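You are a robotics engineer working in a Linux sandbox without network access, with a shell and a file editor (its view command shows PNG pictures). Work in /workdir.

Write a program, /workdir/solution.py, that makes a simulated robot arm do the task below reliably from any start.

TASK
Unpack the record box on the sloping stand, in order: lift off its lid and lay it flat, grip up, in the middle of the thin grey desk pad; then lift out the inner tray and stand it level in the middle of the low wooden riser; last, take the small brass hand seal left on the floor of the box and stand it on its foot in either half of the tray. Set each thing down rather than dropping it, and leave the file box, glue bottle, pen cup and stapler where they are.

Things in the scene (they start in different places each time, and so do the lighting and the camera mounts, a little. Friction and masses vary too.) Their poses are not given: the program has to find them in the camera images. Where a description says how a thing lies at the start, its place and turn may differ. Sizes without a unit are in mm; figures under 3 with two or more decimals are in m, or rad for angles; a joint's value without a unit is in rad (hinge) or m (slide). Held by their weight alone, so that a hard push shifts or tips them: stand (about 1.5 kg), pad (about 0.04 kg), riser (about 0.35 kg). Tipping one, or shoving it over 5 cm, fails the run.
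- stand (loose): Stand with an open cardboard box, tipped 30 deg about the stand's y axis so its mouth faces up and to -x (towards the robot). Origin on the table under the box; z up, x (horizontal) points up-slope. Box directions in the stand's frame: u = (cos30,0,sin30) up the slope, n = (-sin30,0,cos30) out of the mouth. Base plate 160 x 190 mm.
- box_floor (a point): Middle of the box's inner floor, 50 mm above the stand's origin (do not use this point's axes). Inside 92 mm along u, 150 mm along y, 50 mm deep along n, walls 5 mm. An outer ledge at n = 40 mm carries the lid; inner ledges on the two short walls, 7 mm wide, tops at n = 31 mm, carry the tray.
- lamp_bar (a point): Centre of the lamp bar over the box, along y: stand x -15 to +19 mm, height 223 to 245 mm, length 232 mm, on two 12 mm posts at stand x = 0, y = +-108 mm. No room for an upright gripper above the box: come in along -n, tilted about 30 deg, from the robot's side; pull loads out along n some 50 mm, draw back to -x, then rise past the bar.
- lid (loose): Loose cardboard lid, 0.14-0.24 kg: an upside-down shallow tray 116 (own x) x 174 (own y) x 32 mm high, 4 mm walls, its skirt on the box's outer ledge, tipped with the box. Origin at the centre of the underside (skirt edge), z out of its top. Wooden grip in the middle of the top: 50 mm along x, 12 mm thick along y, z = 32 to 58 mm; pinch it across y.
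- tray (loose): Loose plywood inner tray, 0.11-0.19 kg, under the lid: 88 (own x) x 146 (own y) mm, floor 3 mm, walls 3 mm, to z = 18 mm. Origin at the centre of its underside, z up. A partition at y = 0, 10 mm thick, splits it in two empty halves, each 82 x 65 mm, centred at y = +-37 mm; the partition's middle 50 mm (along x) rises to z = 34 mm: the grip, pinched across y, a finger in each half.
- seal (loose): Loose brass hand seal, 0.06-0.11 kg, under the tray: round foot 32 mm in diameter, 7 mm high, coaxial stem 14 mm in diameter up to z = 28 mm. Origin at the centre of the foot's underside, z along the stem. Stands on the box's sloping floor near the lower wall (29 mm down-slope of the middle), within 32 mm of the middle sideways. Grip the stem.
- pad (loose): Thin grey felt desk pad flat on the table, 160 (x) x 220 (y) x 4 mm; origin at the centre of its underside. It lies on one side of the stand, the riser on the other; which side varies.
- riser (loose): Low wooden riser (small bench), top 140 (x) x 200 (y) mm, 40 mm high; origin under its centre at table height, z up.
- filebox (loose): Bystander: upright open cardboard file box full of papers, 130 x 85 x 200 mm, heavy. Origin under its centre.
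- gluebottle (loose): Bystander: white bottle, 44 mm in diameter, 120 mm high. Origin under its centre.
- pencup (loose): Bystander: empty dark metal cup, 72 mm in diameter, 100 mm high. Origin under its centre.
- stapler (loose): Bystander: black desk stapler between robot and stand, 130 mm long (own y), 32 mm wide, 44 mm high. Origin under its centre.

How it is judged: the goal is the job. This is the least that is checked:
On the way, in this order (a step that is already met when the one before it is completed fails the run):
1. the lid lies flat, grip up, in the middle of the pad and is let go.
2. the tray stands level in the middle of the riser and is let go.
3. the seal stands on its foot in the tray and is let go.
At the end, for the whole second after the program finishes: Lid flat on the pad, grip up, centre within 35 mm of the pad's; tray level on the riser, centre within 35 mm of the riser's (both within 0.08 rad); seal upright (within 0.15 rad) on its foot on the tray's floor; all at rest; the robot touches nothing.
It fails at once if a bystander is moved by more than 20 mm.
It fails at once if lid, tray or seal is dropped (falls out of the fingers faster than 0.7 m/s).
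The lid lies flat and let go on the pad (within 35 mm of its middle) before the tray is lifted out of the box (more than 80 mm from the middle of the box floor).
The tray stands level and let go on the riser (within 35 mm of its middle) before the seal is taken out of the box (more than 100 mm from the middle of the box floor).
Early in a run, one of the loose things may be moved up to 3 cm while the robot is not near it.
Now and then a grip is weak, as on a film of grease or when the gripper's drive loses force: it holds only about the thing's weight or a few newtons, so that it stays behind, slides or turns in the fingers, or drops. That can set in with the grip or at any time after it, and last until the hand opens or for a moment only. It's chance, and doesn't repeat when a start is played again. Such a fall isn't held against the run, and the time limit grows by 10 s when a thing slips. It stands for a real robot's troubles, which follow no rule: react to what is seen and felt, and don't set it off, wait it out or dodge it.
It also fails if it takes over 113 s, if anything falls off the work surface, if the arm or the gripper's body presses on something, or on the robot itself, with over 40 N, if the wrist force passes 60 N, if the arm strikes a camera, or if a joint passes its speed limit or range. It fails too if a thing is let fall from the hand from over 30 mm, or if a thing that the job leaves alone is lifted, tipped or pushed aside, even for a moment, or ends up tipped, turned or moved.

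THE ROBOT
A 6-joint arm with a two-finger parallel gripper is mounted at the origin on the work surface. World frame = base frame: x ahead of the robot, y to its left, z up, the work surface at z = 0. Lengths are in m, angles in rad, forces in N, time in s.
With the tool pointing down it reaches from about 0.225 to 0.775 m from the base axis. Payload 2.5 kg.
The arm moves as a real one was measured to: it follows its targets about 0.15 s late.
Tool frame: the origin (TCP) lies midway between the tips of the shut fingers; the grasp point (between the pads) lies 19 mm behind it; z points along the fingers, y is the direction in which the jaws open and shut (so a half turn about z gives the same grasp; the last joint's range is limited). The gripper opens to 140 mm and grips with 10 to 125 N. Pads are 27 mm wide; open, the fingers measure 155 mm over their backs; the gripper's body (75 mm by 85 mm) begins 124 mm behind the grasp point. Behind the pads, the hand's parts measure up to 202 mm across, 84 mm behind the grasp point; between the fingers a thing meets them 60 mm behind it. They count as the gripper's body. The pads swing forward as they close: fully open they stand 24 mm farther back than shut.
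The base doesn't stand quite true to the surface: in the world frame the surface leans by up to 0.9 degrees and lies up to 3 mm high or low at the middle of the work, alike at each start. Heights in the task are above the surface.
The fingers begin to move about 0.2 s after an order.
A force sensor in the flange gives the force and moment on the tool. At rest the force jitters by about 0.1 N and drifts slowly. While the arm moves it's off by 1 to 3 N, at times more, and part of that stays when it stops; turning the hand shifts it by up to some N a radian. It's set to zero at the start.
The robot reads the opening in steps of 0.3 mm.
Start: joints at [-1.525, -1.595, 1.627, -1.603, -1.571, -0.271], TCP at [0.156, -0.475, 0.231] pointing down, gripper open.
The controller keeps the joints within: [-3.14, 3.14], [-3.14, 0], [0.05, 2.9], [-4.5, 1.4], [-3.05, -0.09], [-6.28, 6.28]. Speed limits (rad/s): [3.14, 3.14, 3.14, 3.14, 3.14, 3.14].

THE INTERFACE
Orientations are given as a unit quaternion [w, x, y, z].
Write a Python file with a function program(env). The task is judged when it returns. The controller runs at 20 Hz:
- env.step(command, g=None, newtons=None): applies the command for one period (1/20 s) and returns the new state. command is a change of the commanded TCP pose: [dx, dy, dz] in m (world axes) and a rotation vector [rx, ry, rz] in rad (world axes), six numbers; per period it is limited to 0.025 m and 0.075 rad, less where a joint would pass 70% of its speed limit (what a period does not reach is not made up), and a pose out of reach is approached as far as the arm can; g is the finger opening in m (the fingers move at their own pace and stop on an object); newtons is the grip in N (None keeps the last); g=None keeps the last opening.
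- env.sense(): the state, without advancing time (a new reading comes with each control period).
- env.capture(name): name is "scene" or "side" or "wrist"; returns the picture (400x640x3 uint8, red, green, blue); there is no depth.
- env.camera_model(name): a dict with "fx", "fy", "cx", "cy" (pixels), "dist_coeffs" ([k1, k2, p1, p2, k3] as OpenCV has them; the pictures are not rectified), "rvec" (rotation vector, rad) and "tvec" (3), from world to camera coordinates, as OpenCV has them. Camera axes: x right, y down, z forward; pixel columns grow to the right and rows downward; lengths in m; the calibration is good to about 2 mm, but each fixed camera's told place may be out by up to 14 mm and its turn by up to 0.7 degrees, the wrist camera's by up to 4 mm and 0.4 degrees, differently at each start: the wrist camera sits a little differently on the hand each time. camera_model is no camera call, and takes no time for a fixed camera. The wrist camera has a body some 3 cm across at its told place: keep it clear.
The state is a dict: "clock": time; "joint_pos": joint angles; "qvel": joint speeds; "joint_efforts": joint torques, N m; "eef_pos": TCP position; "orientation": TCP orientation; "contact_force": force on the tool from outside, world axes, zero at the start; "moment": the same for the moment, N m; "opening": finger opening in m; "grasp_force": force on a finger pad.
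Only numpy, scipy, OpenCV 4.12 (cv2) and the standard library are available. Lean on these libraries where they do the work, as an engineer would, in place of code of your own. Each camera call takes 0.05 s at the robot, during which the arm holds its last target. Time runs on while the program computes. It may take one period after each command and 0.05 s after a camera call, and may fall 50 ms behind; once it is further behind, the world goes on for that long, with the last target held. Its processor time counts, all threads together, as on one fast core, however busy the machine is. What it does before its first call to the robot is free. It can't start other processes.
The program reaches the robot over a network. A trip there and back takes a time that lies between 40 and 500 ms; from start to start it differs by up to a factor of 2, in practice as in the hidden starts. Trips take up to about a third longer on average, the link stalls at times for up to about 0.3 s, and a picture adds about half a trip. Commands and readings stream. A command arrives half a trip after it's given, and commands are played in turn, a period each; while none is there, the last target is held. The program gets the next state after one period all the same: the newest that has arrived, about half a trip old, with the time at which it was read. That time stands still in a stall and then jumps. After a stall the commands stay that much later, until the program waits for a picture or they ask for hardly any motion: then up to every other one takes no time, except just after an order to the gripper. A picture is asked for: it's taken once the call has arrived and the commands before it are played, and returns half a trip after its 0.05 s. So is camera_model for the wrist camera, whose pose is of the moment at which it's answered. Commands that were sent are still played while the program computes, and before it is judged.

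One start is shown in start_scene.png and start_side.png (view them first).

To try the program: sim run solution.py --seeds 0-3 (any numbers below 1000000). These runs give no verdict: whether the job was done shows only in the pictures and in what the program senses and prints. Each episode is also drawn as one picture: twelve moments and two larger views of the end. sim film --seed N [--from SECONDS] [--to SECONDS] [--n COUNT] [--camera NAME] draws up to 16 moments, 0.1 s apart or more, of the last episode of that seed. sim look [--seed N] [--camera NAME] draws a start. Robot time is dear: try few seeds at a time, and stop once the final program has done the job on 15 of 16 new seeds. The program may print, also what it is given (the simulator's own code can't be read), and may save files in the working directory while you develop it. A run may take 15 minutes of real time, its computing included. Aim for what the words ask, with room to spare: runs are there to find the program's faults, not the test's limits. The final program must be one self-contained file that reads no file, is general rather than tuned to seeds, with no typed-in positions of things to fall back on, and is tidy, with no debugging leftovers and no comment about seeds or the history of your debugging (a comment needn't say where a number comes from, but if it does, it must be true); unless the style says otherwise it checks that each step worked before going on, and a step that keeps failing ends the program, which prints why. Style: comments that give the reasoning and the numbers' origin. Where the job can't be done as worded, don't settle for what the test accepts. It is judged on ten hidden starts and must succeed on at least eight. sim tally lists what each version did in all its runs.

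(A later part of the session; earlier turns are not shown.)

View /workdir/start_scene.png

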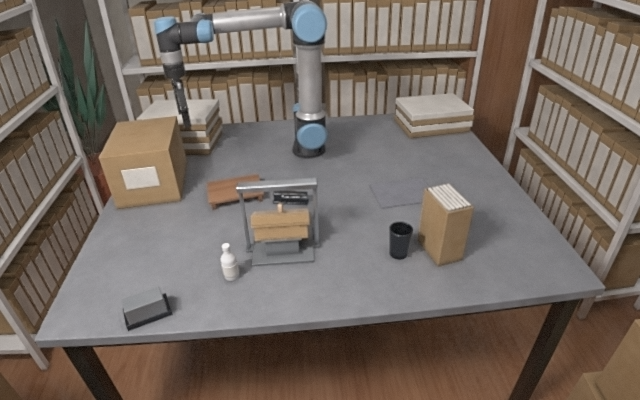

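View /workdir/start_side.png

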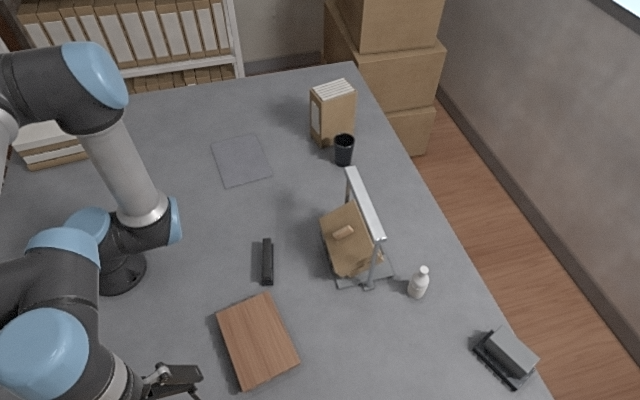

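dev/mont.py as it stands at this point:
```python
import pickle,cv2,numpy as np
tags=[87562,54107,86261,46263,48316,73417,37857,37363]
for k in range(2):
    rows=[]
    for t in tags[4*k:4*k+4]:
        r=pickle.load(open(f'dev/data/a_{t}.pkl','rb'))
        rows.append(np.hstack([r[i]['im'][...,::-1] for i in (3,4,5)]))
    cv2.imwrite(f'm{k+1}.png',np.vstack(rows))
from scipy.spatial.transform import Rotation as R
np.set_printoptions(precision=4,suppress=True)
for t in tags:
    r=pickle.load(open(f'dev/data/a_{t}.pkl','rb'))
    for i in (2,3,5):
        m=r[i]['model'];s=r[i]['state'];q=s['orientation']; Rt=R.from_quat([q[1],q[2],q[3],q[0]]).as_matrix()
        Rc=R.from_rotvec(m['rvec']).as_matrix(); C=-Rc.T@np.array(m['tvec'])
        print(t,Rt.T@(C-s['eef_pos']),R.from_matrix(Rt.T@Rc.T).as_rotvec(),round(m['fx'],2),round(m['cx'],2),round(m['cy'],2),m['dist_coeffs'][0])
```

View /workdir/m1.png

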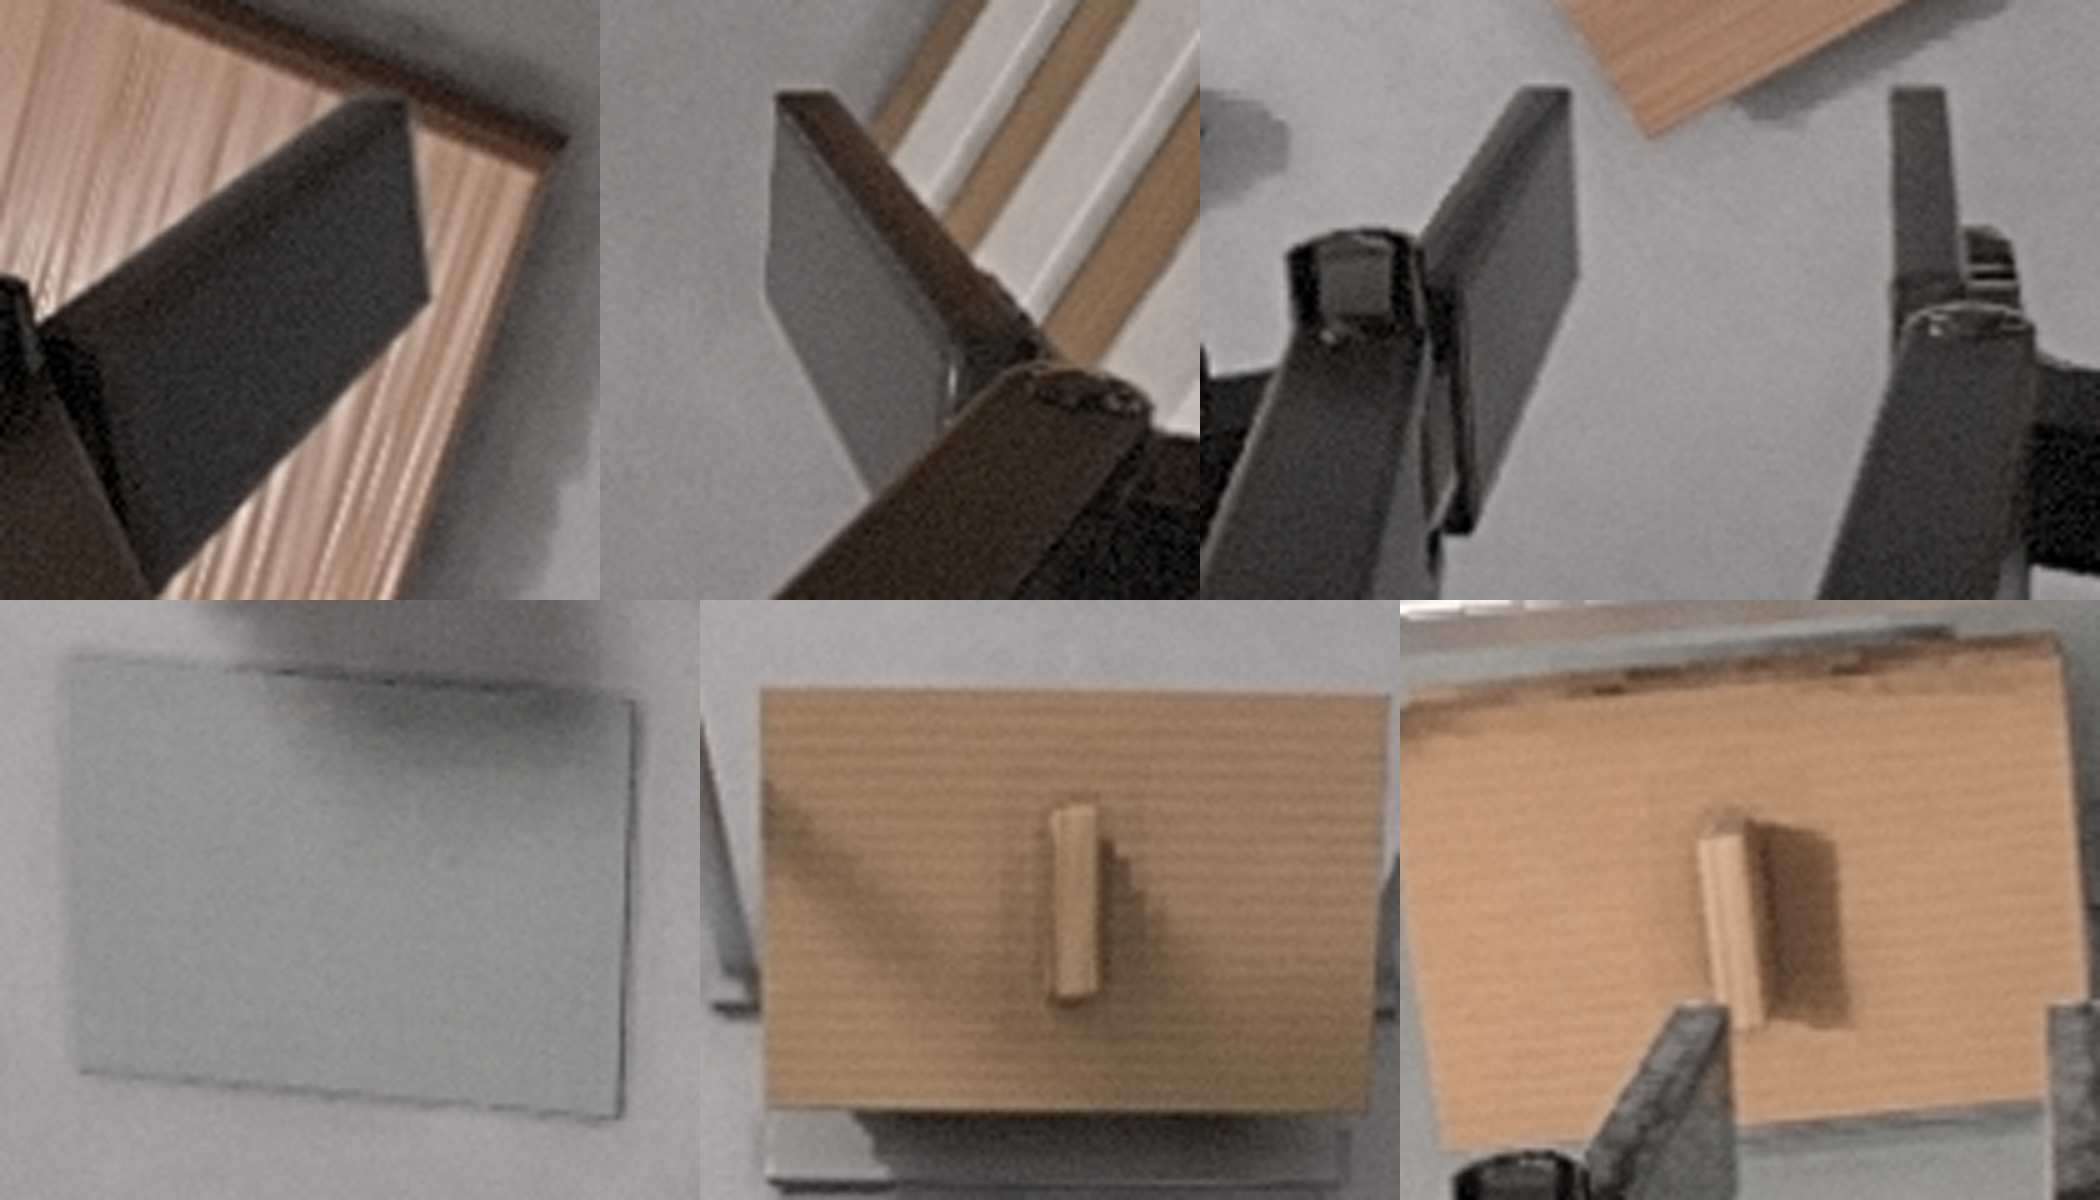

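```bash
cd /workdir; cat > dev/vis.py <<'E'
from functools import cached_property

import cv2
import numpy as np
from scipy.optimize import least_squares
from scipy.spatial.transform import Rotation

MM = 1e-3


# ---------------------------------------------------------------- poses (4x4 matrices)

def pose(p=(0, 0, 0), rotvec=(0, 0, 0)):
    T = np.eye(4)
    T[:3, :3] = cv2.Rodrigues(np.array(rotvec, float))[0]
    T[:3, 3] = p
    return T


def shift(x=0.0, y=0.0, z=0.0):
    return pose((x, y, z))


def turn(x=0.0, y=0.0, z=0.0):
    return pose(rotvec=(x, y, z))


def apply(T, points):
    return np.asarray(points) @ T[:3, :3].T + T[:3, 3]


inv = np.linalg.inv


def heading(T):
    """Turn about the vertical, taken from the y axis, which is level in all things here."""
    return np.arctan2(-T[0, 1], T[1, 1])


def lean(T):
    """Angle between the z axis and the vertical."""
    return np.arccos(np.clip(T[2, 2], -1, 1))


def state_pose(state):
    return pose(state["eef_pos"], Rotation.from_quat(state["orientation"], scalar_first=True).as_rotvec())


# ---------------------------------------------------------------- shapes (sizes in mm, from the task)

def line(a, b, step=6):
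    """Rows of (point, direction) along an edge; the corners, where edges mix, are left out."""
    a, b = np.array(a, float), np.array(b, float)
    length = np.linalg.norm(b - a)
    count = max(2, round(length / step))
    t = (np.arange(count)[:, None] + 1) / (count + 1)
    return np.hstack([(a + t * (b - a)) * MM, np.tile((b - a) / length, (count, 1))])


def rectangle(dx, dy, z, x=0, step=6):
    c = [(x + i * dx / 2, j * dy / 2, z) for i, j in ((-1, -1), (1, -1), (1, 1), (-1, 1))]
    return np.vstack([line(c[k - 1], c[k], step) for k in range(4)])


def circle(diameter, z, count):
    a = np.linspace(0, 2 * np.pi, count, endpoint=False)
    c, s, r = np.cos(a), np.sin(a), diameter / 2 * MM
    return np.column_stack([r * c, r * s, np.full(count, z * MM), -s, c, np.zeros(count)])


def block(dx, dy, z0, z1, x=0, y=0):
    """A solid that hides what is behind it: its pose and half sizes."""
    return shift(x * MM, y * MM, (z0 + z1) / 2 * MM), np.array([dx, dy, z1 - z0]) / 2 * MM


def patch(dx, dy, z):
    """A few points spread over a face, at which its colour is tested."""
    return np.array([(i * dx / 3, j * dy / 3, z) for i in (-1, 0, 1) for j in (-1, 1)]) * MM


class Shape:
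    """What a camera can see of a thing: edges, solids, and a face that is warm-coloured or grey."""

    def __init__(self, edges, solids=(), face=(), warm=True):
        self.edges, self.solids = np.vstack(edges), list(solids)
        self.face, self.warm = np.reshape(face, (-1, 3)), warm

    def at(self, T):
        edges = np.hstack([apply(T, self.edges[:, :3]), self.edges[:, 3:] @ T[:3, :3].T])
        return Shape([edges], [(T @ S, half) for S, half in self.solids], apply(T, self.face), self.warm)

    def __add__(self, other):
        return Shape([self.edges, other.edges], self.solids + other.solids,
                     np.vstack([self.face, other.face]), self.warm)


SLOPE = np.radians(30)
BOX_IN_STAND = shift(z=0.050) @ turn(y=-SLOPE)      # axes u, y, n at the middle of the box's floor
LID_IN_BOX = shift(z=0.040)
TRAY_IN_BOX = shift(z=0.031)

PAD = Shape([rectangle(160, 220, 4)], face=patch(160, 220, 4), warm=False)
RISER = Shape([rectangle(140, 200, 40)], face=patch(140, 200, 40))
LID = Shape([rectangle(116, 174, 32), rectangle(50, 12, 58)],
            [block(116, 174, 0, 32), block(50, 12, 32, 58)], patch(116, 174, 32))
LAMP = Shape([rectangle(34, 232, 245, x=2, step=12)],
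             [block(34, 232, 223, 245, x=2), block(12, 12, 0, 223, y=108), block(12, 12, 0, 223, y=-108)])
CLOSED_STAND = LID.at(BOX_IN_STAND @ LID_IN_BOX) + LAMP


def tip_setback(opening):
    link = 0.100
    a0 = np.radians(-2.8)
    return link * (np.cos(a0) - np.sqrt(1 - (np.sin(a0) + opening / 2 / link) ** 2))


def finger_tips(opening, wide=13.5, thick=7.0, dy=0, dz=0):
    y, z = opening / 2 / MM + dy, -tip_setback(opening) / MM + dz
    edges = []
    for s in (-1, 1):
        corner = (wide, s * y, z)
        edges += [line(corner, (-wide, s * y, z), 2),
                  line(corner, (wide, s * (y + thick), z), 1),
                  line((wide, s * (y + thick), z), (wide, s * (y + thick), z - 25), 3)]
    return Shape(edges, [block(2 * wide, thick, z - 65, z, y=s * (y + thick / 2)) for s in (-1, 1)])


def hand_hulls(opening):
    y, z = opening / 2 / MM, -tip_setback(opening) / MM
    pads = [(14, y, z), (14, y + 8, z), (14, y, z - 65), (14, y + 8, z - 65)]
    links = [(20, y, z - 42), (16, y + 34, z - 42), (16, y + 42, z - 60), (20, 0, -130), (16, y / 2 + 68, -140)]
    return [np.array([(i * a, s * b, c) for a, b, c in part for i in (-1, 1)]) * MM
            for part in (pads, links) for s in (-1, 1)]


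# ---------------------------------------------------------------- vision

class Lens:
    """Takes the distortion out of a camera's pictures, onto a canvas a little larger than they are."""
    BORDER = 20

    def __init__(self, model):
        K = np.array([[model["fx"], 0, model["cx"]], [0, model["fy"], model["cy"]], [0, 0, 1]])
        self.K = K + np.array([[0, 0, self.BORDER], [0, 0, self.BORDER], [0, 0, 0]])
        self.size = (640 + 2 * self.BORDER, 400 + 2 * self.BORDER)
        self.maps = cv2.initUndistortRectifyMap(K, np.array(model["dist_coeffs"]), None, self.K, self.size, cv2.CV_32FC1)
        x, y = self.maps
        self.valid = ((x > 2) & (x < 637) & (y > 2) & (y < 397)).astype(np.uint8)

    def straighten(self, picture):
        return cv2.remap(picture, *self.maps, cv2.INTER_CUBIC, borderMode=cv2.BORDER_REPLICATE)


class View:
    """One picture, with the pose of the camera that took it."""
    DIRECTIONS = 8
    UNSEEN = 0.3

    def __init__(self, lens, picture, camera):
        self.lens, self.camera = lens, camera
        self.lab = cv2.cvtColor(lens.straighten(picture).astype(np.float32) / 255, cv2.COLOR_RGB2Lab)
        self.P = lens.K @ inv(camera)[:3]
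        self.free = lens.valid.copy()

    def project(self, points):
        h = points @ self.P[:, :3].T + self.P[:, 3]
        return h[:, :2] / np.maximum(h[:, 2:], 1e-3)

    def cover(self, hulls):
        for points in hulls:
            hull = cv2.convexHull(self.project(points).round().astype(np.int32))
            cv2.fillConvexPoly(self.free, hull, 0)
            cv2.polylines(self.free, [hull], True, 0, 5)

    def unhidden(self, points, solids):
        clear = np.ones(len(points), bool)
        for T, half in solids:
            half = half - 0.3 * MM
            a, eye = apply(inv(T), points), apply(inv(T), self.camera[:3, 3])
            t = (np.array([-half, half])[:, None] - a) / (eye - a + 1e-12)
            enter, leave = t.min(0).max(1), t.max(0).min(1)
            clear &= (enter > leave) | (leave < 0)
        return clear

    def outline(self, shape):
        uv = self.project(shape.edges[:, :3])
        d = self.project(shape.edges[:, :3] + MM * shape.edges[:, 3:]) - uv
        d /= np.linalg.norm(d, axis=1, keepdims=True) + 1e-12
        return uv, np.column_stack([-d[:, 1], d[:, 0]])

    def sample(self, image, uv, mode=cv2.INTER_LINEAR):
        return cv2.remap(image, uv.astype(np.float32), None, mode)

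    @cached_property
    def warmth(self):
        L, a, b = cv2.split(cv2.GaussianBlur(self.lab, (0, 0), 1.5))
        return np.clip((np.hypot(a, b) * (b > 0) / (L + 16) - 0.10) / 0.08, 0, 1)

    @cached_property
    def edge_maps(self):
        smooth = cv2.GaussianBlur(self.lab, (0, 0), 0.8)
        gx, gy = (cv2.Sobel(smooth, -1, *d, scale=1 / 8) for d in ((1, 0), (0, 1)))
        maps = []
        for a in np.arange(self.DIRECTIONS) * np.pi / self.DIRECTIONS:
            c, s = np.cos(a), np.sin(a)
            along = np.zeros((9, 9), np.float32)
            cv2.line(along, (round(4 + 4 * s), round(4 - 4 * c)), (round(4 - 4 * s), round(4 + 4 * c)), 1)
            g = cv2.filter2D(cv2.addWeighted(gx, c, gy, s, 0), -1, along / along.sum())
            maps.append(cv2.transform(g * g, np.ones((1, 3))))
        result = []
        for k, e in enumerate(maps):
            across = maps[k - self.DIRECTIONS // 2]
            e = cv2.dilate(e / (e + 2 * across + 0.5), np.ones((3, 3)))
            result.append(np.where(self.free, e, np.float32(self.UNSEEN)))
        return result

    def find_edges(self, uv, normal, reach):
        steps = np.arange(-reach - 1, reach + 1.1, 0.5)
        tangent = normal[:, ::-1] * (1, -1)
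        grid = uv[:, None] + steps[None, :, None] * normal[:, None]
        profile = np.mean([self.sample(self.lab, grid + k * tangent[:, None]) for k in range(-2, 3)], 0)
        slope = np.linalg.norm(profile[:, 3:] - profile[:, :-3], axis=2) / 1.5
        where = (steps[3:] + steps[:-3]) / 2
        peak = (slope[:, 1:-1] >= slope[:, :-2]) & (slope[:, 1:-1] >= slope[:, 2:])
        best = 1 + np.argmax(peak * slope[:, 1:-1] / (1 + (where[1:-1] / reach) ** 2), axis=1)
        rows = np.arange(len(uv))
        lo, mid, hi = (slope[rows, best + k] for k in (-1, 0, 1))
        offset = where[best] + 0.25 * np.clip((hi - lo) / np.maximum(2 * mid - lo - hi, 1e-6), -1, 1)
        return offset, mid * peak[rows, best - 1]


def search(views, shape, plane, half, step, angles, keep=1):
    xs, ys = (np.arange(-round(h / step), round(h / step) + 1) * step for h in half)
    size = (len(xs), len(ys))
    found = []
    for angle in angles:
        placed = shape.at(plane @ turn(z=angle))
        total = np.zeros(size[::-1], np.float32)
        for view in views:
            basis = view.P[:, :3] @ plane[:3, :2] * step

            def read(image, point):
                corner = point + plane[:3, :2] @ (xs[0], ys[0])
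                H = np.column_stack([basis, view.P @ np.append(corner, 1)])
                return cv2.warpPerspective(image, H, size, flags=cv2.INTER_NEAREST | cv2.WARP_INVERSE_MAP,
                                           borderValue=view.UNSEEN)

            normal = view.outline(placed)[1]
            bins = np.round(np.arctan2(normal[:, 1], normal[:, 0]) / np.pi * view.DIRECTIONS).astype(int)
            seen = np.flatnonzero(view.unhidden(placed.edges[:, :3], placed.solids))
            seen = seen[::max(1, len(seen) // 32)]
            score = sum(read(view.edge_maps[bins[i] % view.DIRECTIONS], placed.edges[i, :3]) for i in seen) / len(seen)
            if len(placed.face):
                colour = np.where(view.free, view.warmth if shape.warm else 1 - view.warmth, np.float32(0.6))
                score *= 0.5 + 0.5 * sum(read(colour, p) for p in placed.face) / len(placed.face)
            total += score / len(views)
        for _ in range(keep):
            _, value, _, (i, j) = cv2.minMaxLoc(total)
            found.append((value, plane @ shift(xs[i], ys[j]) @ turn(z=angle)))
            cv2.circle(total, (i, j), round(0.05 / step), 0, -1)
    return sorted(found, key=lambda f: -f[0])


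def refine(views, shape, start, sigma, reaches=(5, 3, 2), solids=()):
    x, sigma = np.zeros(6), np.array(sigma, float)

    def moved(x):
        return start @ pose(x[:3] * sigma[:3], x[3:] * sigma[3:])

    for reach in reaches:
        placed, matches = shape.at(moved(x)), []
        for view in views:
            uv, normal = view.outline(placed)
            seen = view.unhidden(placed.edges[:, :3], placed.solids + list(solids))
            seen &= view.sample(view.free, uv[None], cv2.INTER_NEAREST)[0] > 0
            if seen.any():
                uv, normal = uv[seen], normal[seen]
                offset, strength = view.find_edges(uv, normal, reach)
                matches.append((view, shape.edges[seen, :3], normal, (uv * normal).sum(1) + offset, strength))
        if not matches:
            return start, 0.0, 0.0
        strength = np.concatenate([m[4] for m in matches])
        weight = strength / (strength + 1.5)

        def misses(x):
            T = moved(x)
            return np.concatenate([(view.project(apply(T, points)) * normal).sum(1) - target
                                   for view, points, normal, target, _ in matches])

        def cost(x):
            r = misses(x) / (0.25 * reach)
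            return np.concatenate([weight * np.sign(r) * np.sqrt(np.log1p(r * r)), x])

        x = least_squares(cost, x, method="lm", ftol=1e-4, xtol=1e-3, max_nfev=120).x
    hits = (np.abs(misses(x)) < 1.0) & (strength > 1.0)
    return moved(x), hits.mean(), len(hits) / len(shape.edges) / len(views)
E
cat > dev/t1.py <<'E'
import sys,pickle,time; sys.path.insert(0,'dev')
from vis import *
cv2.setNumThreads(1)
np.set_printoptions(precision=4,suppress=True,linewidth=200)
tags=[87562,54107,86261,46263,48316,73417,37857,37363]
def draw(im,v,shape,T,col):
    p=shape.at(T); uv,_=v.outline(p); ok=v.unhidden(p.edges[:,:3],p.solids)
    for q in uv[ok]: cv2.circle(im,tuple(np.round(q*16).astype(int)),12,col,-1,cv2.LINE_AA,4)
out=[]
for t in tags:
    r=pickle.load(open(f'dev/data/a_{t}.pkl','rb')); m=r[2]['model']; lens=Lens(m)
    mount=inv(state_pose(r[2]['state']))@inv(pose(m['tvec'],m['rvec']))
    for i in (2,3,4,5):
        v=View(lens,r[i]['im'],mount)
        T,s,f=refine([v],finger_tips(r[i]['state']['opening']),np.eye(4),[.003,.003,.003,1e-5,1e-5,.005],(8,4,2,2))
        print(t,i,T[:3,3]*1000,round(heading(T),4),round(s,2),round(f,2))
        if i==2: fix=T
    mount=inv(fix)@mount
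    vs=[]
    for i in (4,5):
        H=state_pose(r[i]['state']); v=View(lens,r[i]['im'],H@mount); v.cover([apply(H,h) for h in hand_hulls(r[i]['state']['opening'])]); vs.append(v)
    ims=[lens.straighten(r[i]['im'])[...,::-1].copy() for i in (4,5)]
    for im,v in zip(ims,vs): im[...,0][v.free==0]=160
    for name,sh,half,ang in (('stand',CLOSED_STAND,(.25,.3),range(-48,49,4)),('riser',RISER,(.25,.55),range(-90,90,4)),('pad',PAD,(.25,.55),range(-90,90,4))):
        t0=time.process_time()
        f=search(vs,sh,shift(.55,0),half,.005,np.radians(ang),keep=2)
        t1=time.process_time()
        T,s,fr=refine(vs,sh,f[0][1],[.01,.01,.006,.01,.01,.1])
        other=next((v for v,U in f if np.linalg.norm(U[:3,3]-T[:3,3])>.05),0)
        print('   ',name,round(f[0][0],2),round(other,2),T[:3,3],round(np.degrees(heading(T)),1),np.degrees(T[:2,2]),round(s,2),round(fr,2),round(t1-t0,2),round(time.process_time()-t1,2))
        for im,v in zip(ims,vs): draw(im,v,sh,T,(0,255,0))
    out.append(np.hstack(ims))
cv2.imwrite('m1.png',np.vstack(out[:4]));cv2.imwrite('m2.png',np.vstack(out[4:]))
E
python3 dev/t1.py
```

View /workdir/m1.png

```text
87562 2 [-3.1216  0.0295 -3.2861] -0.0072 0.97 1.0
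87562 3 [-2.5359  0.4059 -5.4966] -0.0067 0.93 1.0
87562 4 [-3.0696  0.3942 -3.7442] -0.006 0.88 1.0
87562 5 [-2.9273  0.2547 -4.8845] -0.0037 0.9 1.0
    stand 0.76 0.4 [ 0.481   0.0616 -0.0015] 4.8 [ 0.7565 -0.0248] 0.84 0.84 0.73 0.04
    riser 0.95 0.63 [ 0.4892 -0.3979 -0.0003] 2.5 [ 0.0281 -0.1789] 0.83 1.0 1.45 0.03
    pad 0.81 0.53 [ 0.4448  0.4332 -0.0024] -2.6 [ 1.0625 -0.4114] 0.94 0.86 1.33 0.03
54107 2 [-2.5583 -3.6214 -2.7284] -0.0064 1.0 1.0
54107 3 [-2.2448 -3.4315 -4.0198] -0.0054 1.0 0.81
54107 4 [-2.6303 -3.4904 -3.5369] 0.0007 1.0 0.83
54107 5 [-2.3766 -3.4444 -3.8005] -0.0035 1.0 0.81
    stand 0.79 0.41 [ 0.4903  0.1189 -0.0008] 32.4 [ 0.5195 -0.242 ] 0.88 0.81 0.54 0.05
    riser 0.75 0.6 [ 0.5254  0.4131 -0.0041] 10.0 [0.2124 0.5195] 0.92 0.87 1.19 0.02
    pad 0.84 0.51 [ 0.5367 -0.4243  0.0016] -6.1 [ 0.01   -0.3274] 0.95 1.0 1.21 0.03
86261 2 [-3.5762  0.1488 -1.8066] 0.0001 0.97 1.0
86261 3 [-3.2527  0.2599 -2.9147] -0.0019 1.0 1.0
86261 4 [-3.3008  0.2638 -2.9877] -0.0021 1.0 1.0
86261 5 [-3.3496  0.2686 -3.1459] -0.0023 1.0 1.0
    stand 0.9 0.44 [ 0.6491  0.06   -0.004 ] -12.6 [ 1.2772 -0.1179] 0.9 0.78 0.65 0.06
    riser 0.96 0.67 [ 0.6285  0.3768 -0.0046] 5.2 [0.7085 0.7633] 0.84 1.0 1.38 0.02
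    pad 0.75 0.53 [ 0.3711 -0.2949  0.0087] -7.7 [1.4634 0.1571] 0.77 0.9 1.09 0.03
46263 2 [-0.7798 -0.8668 -4.3817] -0.0068 1.0 1.0
46263 3 [-0.2956 -0.638  -5.4601] -0.0027 1.0 1.0
46263 4 [-0.5731 -0.584  -5.7988] -0.0014 1.0 1.0
46263 5 [-0.5415 -0.58   -5.7899] -0.0038 0.98 1.0
    stand 0.9 0.43 [ 0.6195 -0.0506 -0.0044] -1.1 [0.7769 0.076 ] 0.89 0.83 0.55 0.02
    riser 0.73 0.71 [ 0.3332 -0.2592  0.0003] -5.0 [0.5684 0.1519] 0.94 0.71 1.13 0.01
    pad 0.89 0.51 [0.5178 0.2771 0.0019] -5.3 [1.803  0.9447] 0.85 1.0 1.11 0.02
48316 2 [ 0.0366 -0.8055  0.6564] -0.0066 1.0 1.0
48316 3 [-0.0885 -0.7297  0.2024] -0.0052 1.0 1.0
48316 4 [-0.0826 -0.6733  0.1472] -0.0019 1.0 1.0
48316 5 [ 0.0548 -0.6531 -0.6887] -0.0063 0.98 1.0
    stand 0.78 0.43 [ 0.697  -0.0294 -0.0049] -6.5 [0.4577 0.2351] 0.99 0.66 0.51 0.02
    riser 0.95 0.6 [ 0.5794  0.2841 -0.0041] -9.1 [0.3826 0.0672] 0.96 1.0 1.06 0.02
    pad 0.64 0.45 [ 0.3576 -0.194   0.0021] 1.8 [0.7082 1.4307] 0.95 0.63 0.88 0.01
73417 2 [ 2.059   0.1939 -0.2295] 0.0002 1.0 1.0
73417 3 [ 2.5607  0.5232 -2.1554] -0.002 1.0 1.0
73417 4 [ 2.39    0.4431 -1.6412] -0.0014 1.0 1.0
73417 5 [ 2.6593  0.823  -3.5165] 0.0003 1.0 1.0
    stand 0.69 0.42 [ 0.4811  0.1326 -0.0024] -14.1 [ 1.3531 -0.0486] 0.88 0.81 0.48 0.02
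    riser 0.94 0.54 [ 0.5446 -0.3641 -0.0002] -10.8 [1.0339 0.1072] 0.91 1.0 1.0 0.02
    pad 0.78 0.52 [ 0.4529  0.4203 -0.0045] -10.7 [ 0.3491 -0.1071] 0.93 0.88 0.9 0.02
37857 2 [-1.1963  0.2821 -5.1021] -0.0046 1.0 1.0
37857 3 [-1.107   0.3742 -5.5494] -0.0034 1.0 1.0
37857 4 [-1.0745  0.4285 -6.3004] -0.0008 1.0 1.0
37857 5 [-1.0044  0.4942 -6.1247] -0.0048 0.91 1.0
    stand 0.9 0.5 [ 0.6406 -0.0306 -0.0029] -28.9 [ 0.5243 -0.5453] 0.94 0.79 0.54 0.03
    riser 0.97 0.56 [ 0.5151 -0.2655 -0.0037] -0.7 [-0.7375  0.0455] 0.96 1.0 1.06 0.02
    pad 0.5 0.49 [ 0.6874 -0.2575  0.0023] 4.0 [-0.7854 -0.0804] 0.28 0.83 1.04 0.03
37363 2 [-1.2875 -1.6765 -3.117 ] -0.0055 1.0 1.0
37363 3 [-1.2896 -1.5838 -4.1166] -0.0064 1.0 0.88
37363 4 [-1.3908 -1.5718 -4.5666] -0.007 1.0 0.88
37363 5 [-0.9763 -1.619  -5.4583] -0.0059 0.98 0.88
    stand 0.87 0.47 [ 0.585   0.1254 -0.0048] -7.6 [ 0.9614 -0.5434] 0.9 0.88 0.54 0.04
    riser 0.85 0.64 [ 0.4787 -0.4357 -0.0006] -11.4 [2.4053 0.7306] 0.99 0.88 0.98 0.02
    pad 0.71 0.51 [ 0.4793  0.4483 -0.0028] 10.6 [-0.2925 -1.0935] 0.91 0.84 0.91 0.02
```

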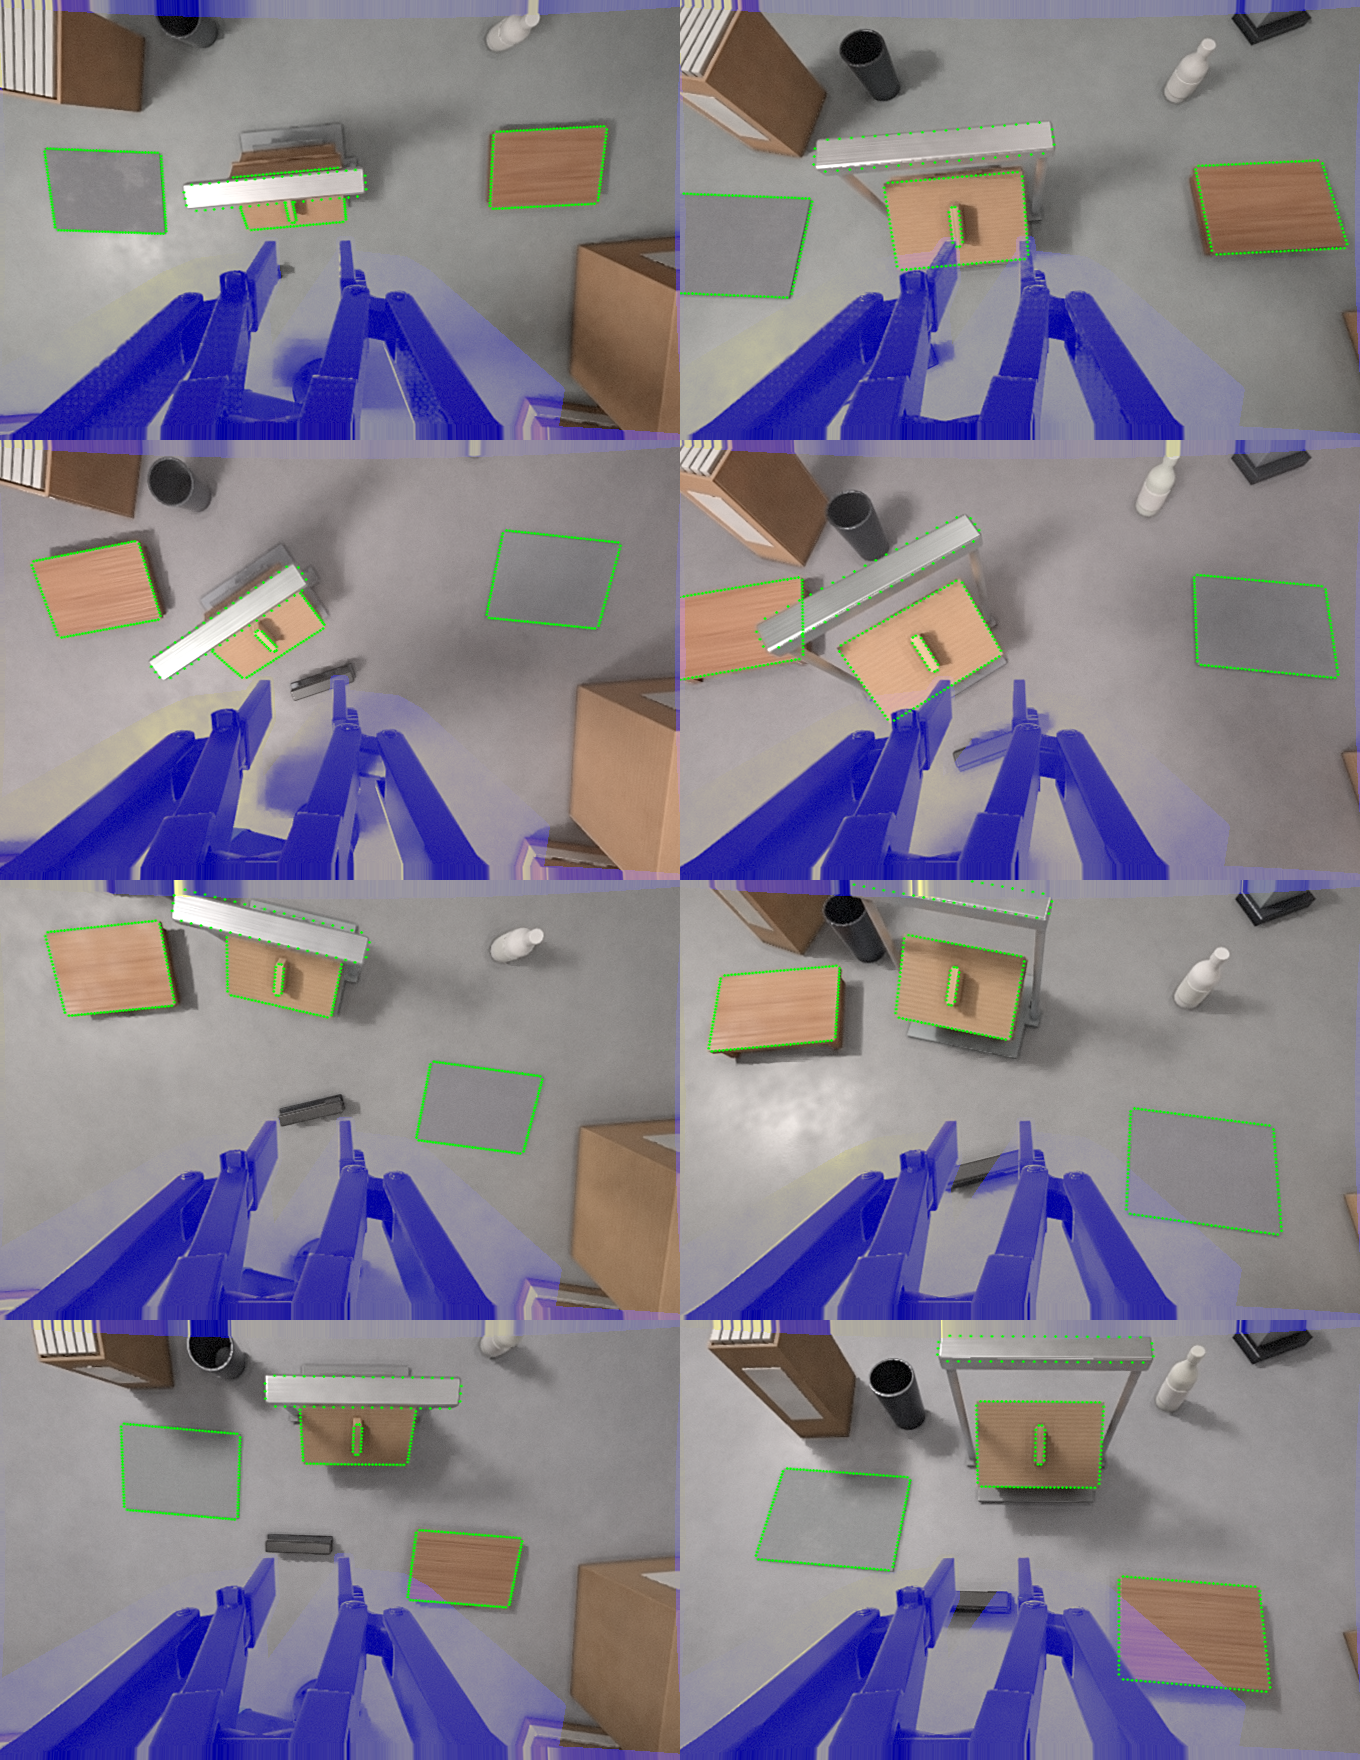

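```bash
cd /workdir; python3 - <<'E'
s=open('dev/vis.py').read()
s=s.replace('''def state_pose(state):
    return pose(state["eef_pos"], Rotation.from_quat(state["orientation"], scalar_first=True).as_rotvec())''',
'''def hand_pose(state):
    """The tool frame turned over, so that z runs back up the hand as it runs up a thing held upright."""
    tool = Rotation.from_quat(state["orientation"], scalar_first=True)
    return pose(state["eef_pos"], tool.as_rotvec()) @ turn(x=np.pi)''')
a=s.index('def finger_tips'); b=s.index('# ---------------------------------------------------------------- vision')
s=s[:a]+'''def finger_tips(opening):
    y, z = opening / 2 / MM, tip_setback(opening) / MM
    edges = []
    for s in (-1, 1):
        corner, back = (13.5, s * y, z), (13.5, s * (y + 7), z)
        edges += [line(corner, (-13.5, s * y, z), 2), line(corner, back, 1), line(back, np.add(back, (0, 0, 25)), 3)]
    return Shape(edges, [block(27, 7, z, z + 65, y=s * (y + 3.5)) for s in (-1, 1)])


def hand_hulls(opening):
    y, z = opening / 2 / MM, tip_setback(opening) / MM
    pads = [(14, y, z), (14, y + 8, z), (14, y, z + 65), (14, y + 8, z + 65)]
    knuckles = [(19, y + 2, z + 48), (19, y + 18, z + 48), (19, 5, 140), (19, 25, 140)]
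    links = [(10, y + 4, z + 52), (10, y + 32, z + 52), (14, 20, 140), (14, y / 2 + 56, 140)]
    return [np.array([(i * a, s * b, c) for a, b, c in part for i in (-1, 1)]) * MM
            for part in (pads, knuckles, links) for s in (-1, 1)]


'''+s[b:]
open('dev/vis.py','w').write(s)
E
cat > dev/p2_body.py <<'E'

def level(x,y,z,yaw=0,tilt=0): return shift(x,y,z)@turn(z=yaw)@turn(y=-tilt)
def coords(T): return np.r_[T[:3,3],Rotation.from_matrix(T[:3,:3]).as_euler('ZYX')]
class Robot:
    def __init__(s,env):
        s.env=env; s.state=env.sense(); s.target=hand_pose(s.state); s.g=None; s.N=None
        m=env.camera_model('wrist'); s.lens=Lens(m); s.mount=inv(s.target)@inv(pose(m['tvec'],m['rvec']))
    def step(s,T=None):
        T=s.target if T is None else T
        c=np.r_[T[:3,3]-s.target[:3,3],Rotation.from_matrix(T[:3,:3]@s.target[:3,:3].T).as_rotvec()]
        s.state=s.env.step(c,g=s.g,newtons=s.N); s.target=T
    def move(s,*legs):
        pts=[coords(s.target)]; t=[0]
        for T,v in legs:
            c=coords(T); d=c-pts[-1]; t.append(t[-1]+max(np.linalg.norm(d[:3])/v,np.linalg.norm(d[3:])/0.9,1e-3)); pts.append(c)
        w=np.hanning(11)[1:-1]; w/=w.sum()
        ts=np.arange(-7,int(t[-1]*20)+10)/20
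        path=np.column_stack([np.convolve(np.interp(ts,t,c),w,'valid') for c in np.array(pts).T])
        for c in path: s.step(pose(c[:3],Rotation.from_euler('ZYX',c[3:]).as_rotvec()))
        for i in range(30):
            if np.abs(coords(hand_pose(s.state))-coords(s.target)).max()<.0015: return
            s.step()
        print('not arrived',coords(hand_pose(s.state))-coords(s.target))
    def look(s,tag):
        im=s.env.capture('wrist'); s.state=s.env.sense(); H=hand_pose(s.state)
        v=View(s.lens,im,H@s.mount); v.cover([apply(H,h) for h in hand_hulls(s.state['opening'])])
        s.env.note(tag,im=im,state=s.state,mount=s.mount)
        return v
    def wait(s,n):
        for i in range(n): s.step()
    def touch(s,v=.008,depth=.025):
        s.wait(3); f0=s.state['contact_force'][2]
        for i in range(int(depth/v*20)):
            s.step(shift(z=-v/20)@s.target)
            if s.state['contact_force'][2]-f0>4: break
        print('touch',s.state['clock'],s.state['eef_pos'],s.target[2,3],s.state['contact_force'][2]-f0)
        s.wait(10); print('   after',s.state['eef_pos'],s.target[2,3],s.state['contact_force'][2]-f0)
def best(vs,sh,plane,half,ang):
    f=search(vs,sh,plane,half,.005,np.radians(ang),keep=2); c=[]
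    for v,T in f:
        if all(np.linalg.norm(T[:3,3]-U[:3,3])>.03 for U in c): c.append(T)
    r=[refine(vs,sh,T,[.01,.01,.006,.01,.01,.1]) for T in c[:4]]
    print([(round(a,2),round(b,2)) for _,a,b in r])
    return max(r,key=lambda r:r[1]*r[2]**.3)[0]
def program(env):
    np.set_printoptions(precision=4,suppress=True,linewidth=200)
    r=Robot(env); env.note('model',model=env.camera_model('wrist'))
    v=View(r.lens,env.capture('wrist'),r.mount)
    T,a,b=refine([v],finger_tips(r.state['opening']),np.eye(4),[.003,.003,.003,1e-5,1e-5,.005],(8,4,2,2)); r.mount=inv(T)@r.mount; print('cal',T[:3,3],a)
    r.g=.04
    r.move((level(.18,-.45,.33,-1.1),.35),(level(.38,0,.48),.4)); A=r.look('A')
    r.move((level(.42,0,.42,0,np.radians(25)),.3)); B=r.look('B')
    st=best([A,B],CLOSED_STAND,shift(.57,0),(.22,.3),range(-48,49,4))
    ri=best([A,B],RISER,shift(.5,0),(.25,.55),range(-40,41,4)); pad=best([A,B],PAD,shift(.5,0),(.25,.55),range(-40,41,4))
    for n,T in (('stand',st),('riser',ri),('pad',pad)): print(n,coords(T))
    env.note('poses',st=st,ri=ri,pad=pad)
    box=st@BOX_IN_STAND; lid=box@LID_IN_BOX
    r.move((box@shift(-.05,0,.18),.3)); v=r.look('lid1')
    lid,a,b=refine([v],LID,lid,[.01,.01,.006,.01,.01,.1]); print('lid',coords(lid),a,b)
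    r.move((lid@shift(0,0,.08),.2)); v=r.look('lid2')
    lid,a,b=refine([v],LID,lid,[.01,.01,.006,.01,.01,.1]); print('lid',coords(lid),a,b)
    box=lid@inv(LID_IN_BOX); st=box@inv(BOX_IN_STAND); env.note('box',box=box)
    def transfer(thing,z,dest,name,pull):
        r.move((thing@shift(z=z),.06)); r.g=0; r.N=40; r.wait(18); print(name,r.state['clock'],r.state['opening'],r.state['grasp_force'],r.state['contact_force'])
        r.look(name+'_grip')
        out=r.target@shift(z=pull); r.move((out,.08)); r.look(name+'_out')
        yaw=heading(st); side=np.sign(apply(inv(st),dest[:3,3])[1]); h=.135+z
        def w(x,y): 
            p=apply(st,(x,y,0)); return level(p[0],p[1],h,yaw)
        hov=level(dest[0,3],dest[1,3],h,heading(dest))@shift(-.05)
        r.move((st@shift(-.03)@inv(st)@out,.15),(w(-.14,0),.2),(w(-.14,side*.24),.3),(hov,.3)); r.look(name+'_hover')
        print(r.state['opening'],r.state['grasp_force'])
        fl=level(*dest[:3,3],heading(dest))
        r.move((fl@shift(z=z+.06),.2),(fl@shift(z=z+.012),.1)); r.N=15; print('expect',fl[2,3]+z); r.touch()
        r.g=.04; r.wait(14)
        r.move((fl@shift(z=z+.06),.12),(fl@shift(-.04,0,.2),.25)); r.look(name+'_done')
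        r.move((shift(z=.08)@w(-.14,side*.2),.3),(box@shift(-.05,0,.18),.3)); r.look(name+'_next1')
    transfer(lid,.036,pad@shift(z=.004),'lid',.05)
    tray=box@TRAY_IN_BOX
    r.move((tray@shift(0,0,.06),.2)); r.look('tray2')
    transfer(tray,.009,ri@shift(z=.04),'tray',.05)
    r.move((box@shift(-.05,0,.075),.2)); r.look('seal2')
    r.move((box@shift(-.025,0,.06),.2)); r.look('seal3')
E
cat > dev/rec.py <<'E'

class Rec:
    def __init__(s,env): s.env=env; s.log=[]; s.notes=[]
    def step(s,c,g=None,newtons=None):
        st=s.env.step(c,g=g,newtons=newtons); s.log.append((np.array(c),g,newtons,st)); return st
    def sense(s): return s.env.sense()
    def camera_model(s,n): return s.env.camera_model(n)
    def capture(s,n): return s.env.capture(n)
    def note(s,tag,**k): s.notes.append((tag,k))
_program=program
def program(env):
    import pickle,zlib
    r=Rec(env); tag=zlib.crc32(np.array(env.camera_model('scene')['tvec']).tobytes())%100000; print('tag',tag)
    try: _program(r)
    finally: pickle.dump((r.log,r.notes),open(f'/workdir/dev/data/b_{tag}.pkl','wb'))
E
cat dev/vis.py dev/p2_body.py dev/rec.py > dev/probe2.py; time sim run dev/probe2.py --seeds 0-2
```

```text
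seed 0: ran (47.63 s, 1.31 s of it while the program computed)
  peaks (forces smoothed over 0.04 s; joint_speed as a share of its limit): {'wrist_N': 20.06, 'joint_speed': 0.54}
  printed:
    tag 81781
    cal [-0.0031 -0.      0.0033] 0.9655172413793104
    [(np.float64(0.85), 0.65), (np.float64(0.47), 0.66), (np.float64(0.47), 0.64), (np.float64(0.32), 0.58)]
    [(np.float64(0.73), 1.0), (np.float64(0.56), 0.68), (np.float64(0.55), 0.78), (np.float64(0.45), 0.59)]
    [(np.float64(0.5), 0.98), (np.float64(0.33), 0.93), (np.float64(0.32), 0.81), (np.float64(0.29), 0.86)]
    stand [ 0.4812  0.0605 -0.0044  0.0873  0.0164 -0.0068]
    riser [ 0.489  -0.3921  0.003   0.0437  0.013  -0.01  ]
    pad [ 0.44    0.4224  0.0211 -0.0523  0.0034 -0.05  ]
    lid [ 0.4607  0.0577  0.0854  0.0856 -0.4895  0.0044] 0.9482758620689655 1.0
    lid [ 0.4609  0.0588  0.0837  0.0829 -0.5067  0.015 ] 0.9318181818181818 0.7586206896551724
    lid 11.0583 0.010280000000000001 40.817840695381165 [-9.6073 -5.4685 -2.0325]
    0.010280000000000001 40.71537673473358
    expect 0.06113880480386845
    touch 20.475 [0.44   0.4225 0.0503] 0.04833880480386861 0.3051426851734069
       after [0.44   0.4225 0.0482] 0.04833880480386861 0.14590462896652046
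    tray 29.7667 0.008224 41.18734046816826 [-10.1912  -5.5809  -1.6871]
    0.008224 41.075517386198044
    expect 0.05195369417086093
    touch 38.1083 [ 0.4896 -0.3918  0.0523] 0.04995369417086101 8.318807198014898
       after [ 0.4901 -0.3921  0.0515] 0.04995369417086101 21.184590322132077
seed 1: stopped at 17.57 s: the force at the wrist passed 60 N (17.57 s, 1.15 s of it while the program computed)
  peaks (forces smoothed over 0.04 s; joint_speed as a share of its limit): {'wrist_N': 67.28, 'joint_speed': 0.38}
  printed:
    tag 21635
    cal [-0.0026  0.0036  0.0027] 1.0
    [(np.float64(0.7), 0.67), (np.float64(0.38), 0.73), (np.float64(0.24), 0.58), (np.float64(0.25), 0.72)]
    [(np.float64(0.83), 1.0), (np.float64(0.38), 0.87), (np.float64(0.49), 0.53), (np.float64(0.4), 0.99)]
    [(np.float64(0.52), 1.0), (np.float64(0.53), 0.84), (np.float64(0.31), 0.89), (np.float64(0.57), 0.87)]
    stand [ 0.4889  0.1174 -0.005   0.5717  0.0248  0.0011]
    riser [0.5237 0.4096 0.0019 0.1799 0.0161 0.0143]
    pad [ 0.4767  0.1333 -0.0047  0.5481  0.0061  0.004 ]
    lid [ 0.4721  0.1067  0.0845  0.564  -0.5056  0.0069] 0.9741379310344828 1.0
    lid [ 0.4719  0.108   0.0848  0.5639 -0.5096  0.018 ] 0.8863636363636364 0.7586206896551724
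    lid 11.4667 0.010023 40.95969200134277 [-3.1038  9.4162  3.8207]
    0.010023 40.72834253311157
seed 2: ran (47.11 s, 1.09 s of it while the program computed)
  peaks (forces smoothed over 0.04 s; joint_speed as a share of its limit): {'wrist_N': 33.41, 'joint_speed': 0.44}
  printed:
    tag 88645
    cal [-0.0036 -0.0002  0.0018] 1.0
    [(np.float64(0.72), 0.7), (np.float64(0.25), 0.73), (np.float64(0.37), 0.76), (np.float64(0.46), 0.68)]
    [(np.float64(0.82), 0.79), (np.float64(0.49), 0.75), (np.float64(0.39), 0.8), (np.float64(0.29), 0.67)]
    [(np.float64(0.88), 0.91), (np.float64(0.45), 0.97), (np.float64(0.39), 0.75), (np.float64(0.29), 0.83)]
    stand [ 0.6487  0.0608 -0.0021 -0.2146  0.0211 -0.0004]
    riser [ 0.6281  0.3778 -0.004   0.0935  0.013  -0.0104]
    pad [ 0.3722 -0.2965  0.0099 -0.1279 -0.0075 -0.0065]
    lid [ 0.629   0.0664  0.0833 -0.2186 -0.5094 -0.003 ] 0.9051724137931034 1.0
    lid [ 0.6292  0.067   0.083  -0.2141 -0.5136 -0.0086] 0.9425287356321839 0.75
    lid 11.1917 0.010280000000000001 41.24441385269165 [-1.805   1.9298  1.9452]
    0.010280000000000001 40.936716198921204
    expect 0.04987045002827534
    touch 20.4417 [ 0.3722 -0.2966  0.0435] 0.04107045002827547 7.015583600456081
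       after [ 0.3727 -0.2972  0.0427] 0.04107045002827547 33.21554730043105
    tray 29.975 0.008224 41.33915562182665 [-0.7441  1.8927  1.7686]
    0.008224 41.17835594457574
    expect 0.0450211656107477
    touch 37.925 [0.6286 0.3782 0.0457] 0.043421165610747776 4.540557276912317
       after [0.6289 0.3784 0.0451] 0.043421165610747776 18.775683648277106
seed 0 drawn, picture: /workdir/pics/film_12_0.png
seed 1 drawn, picture: /workdir/pics/film_12_1.png
seed 2 drawn, picture: /workdir/pics/film_12_2.png
3 run

real	1m19.142s
user	0m0.047s
sys	0m0.004s
```

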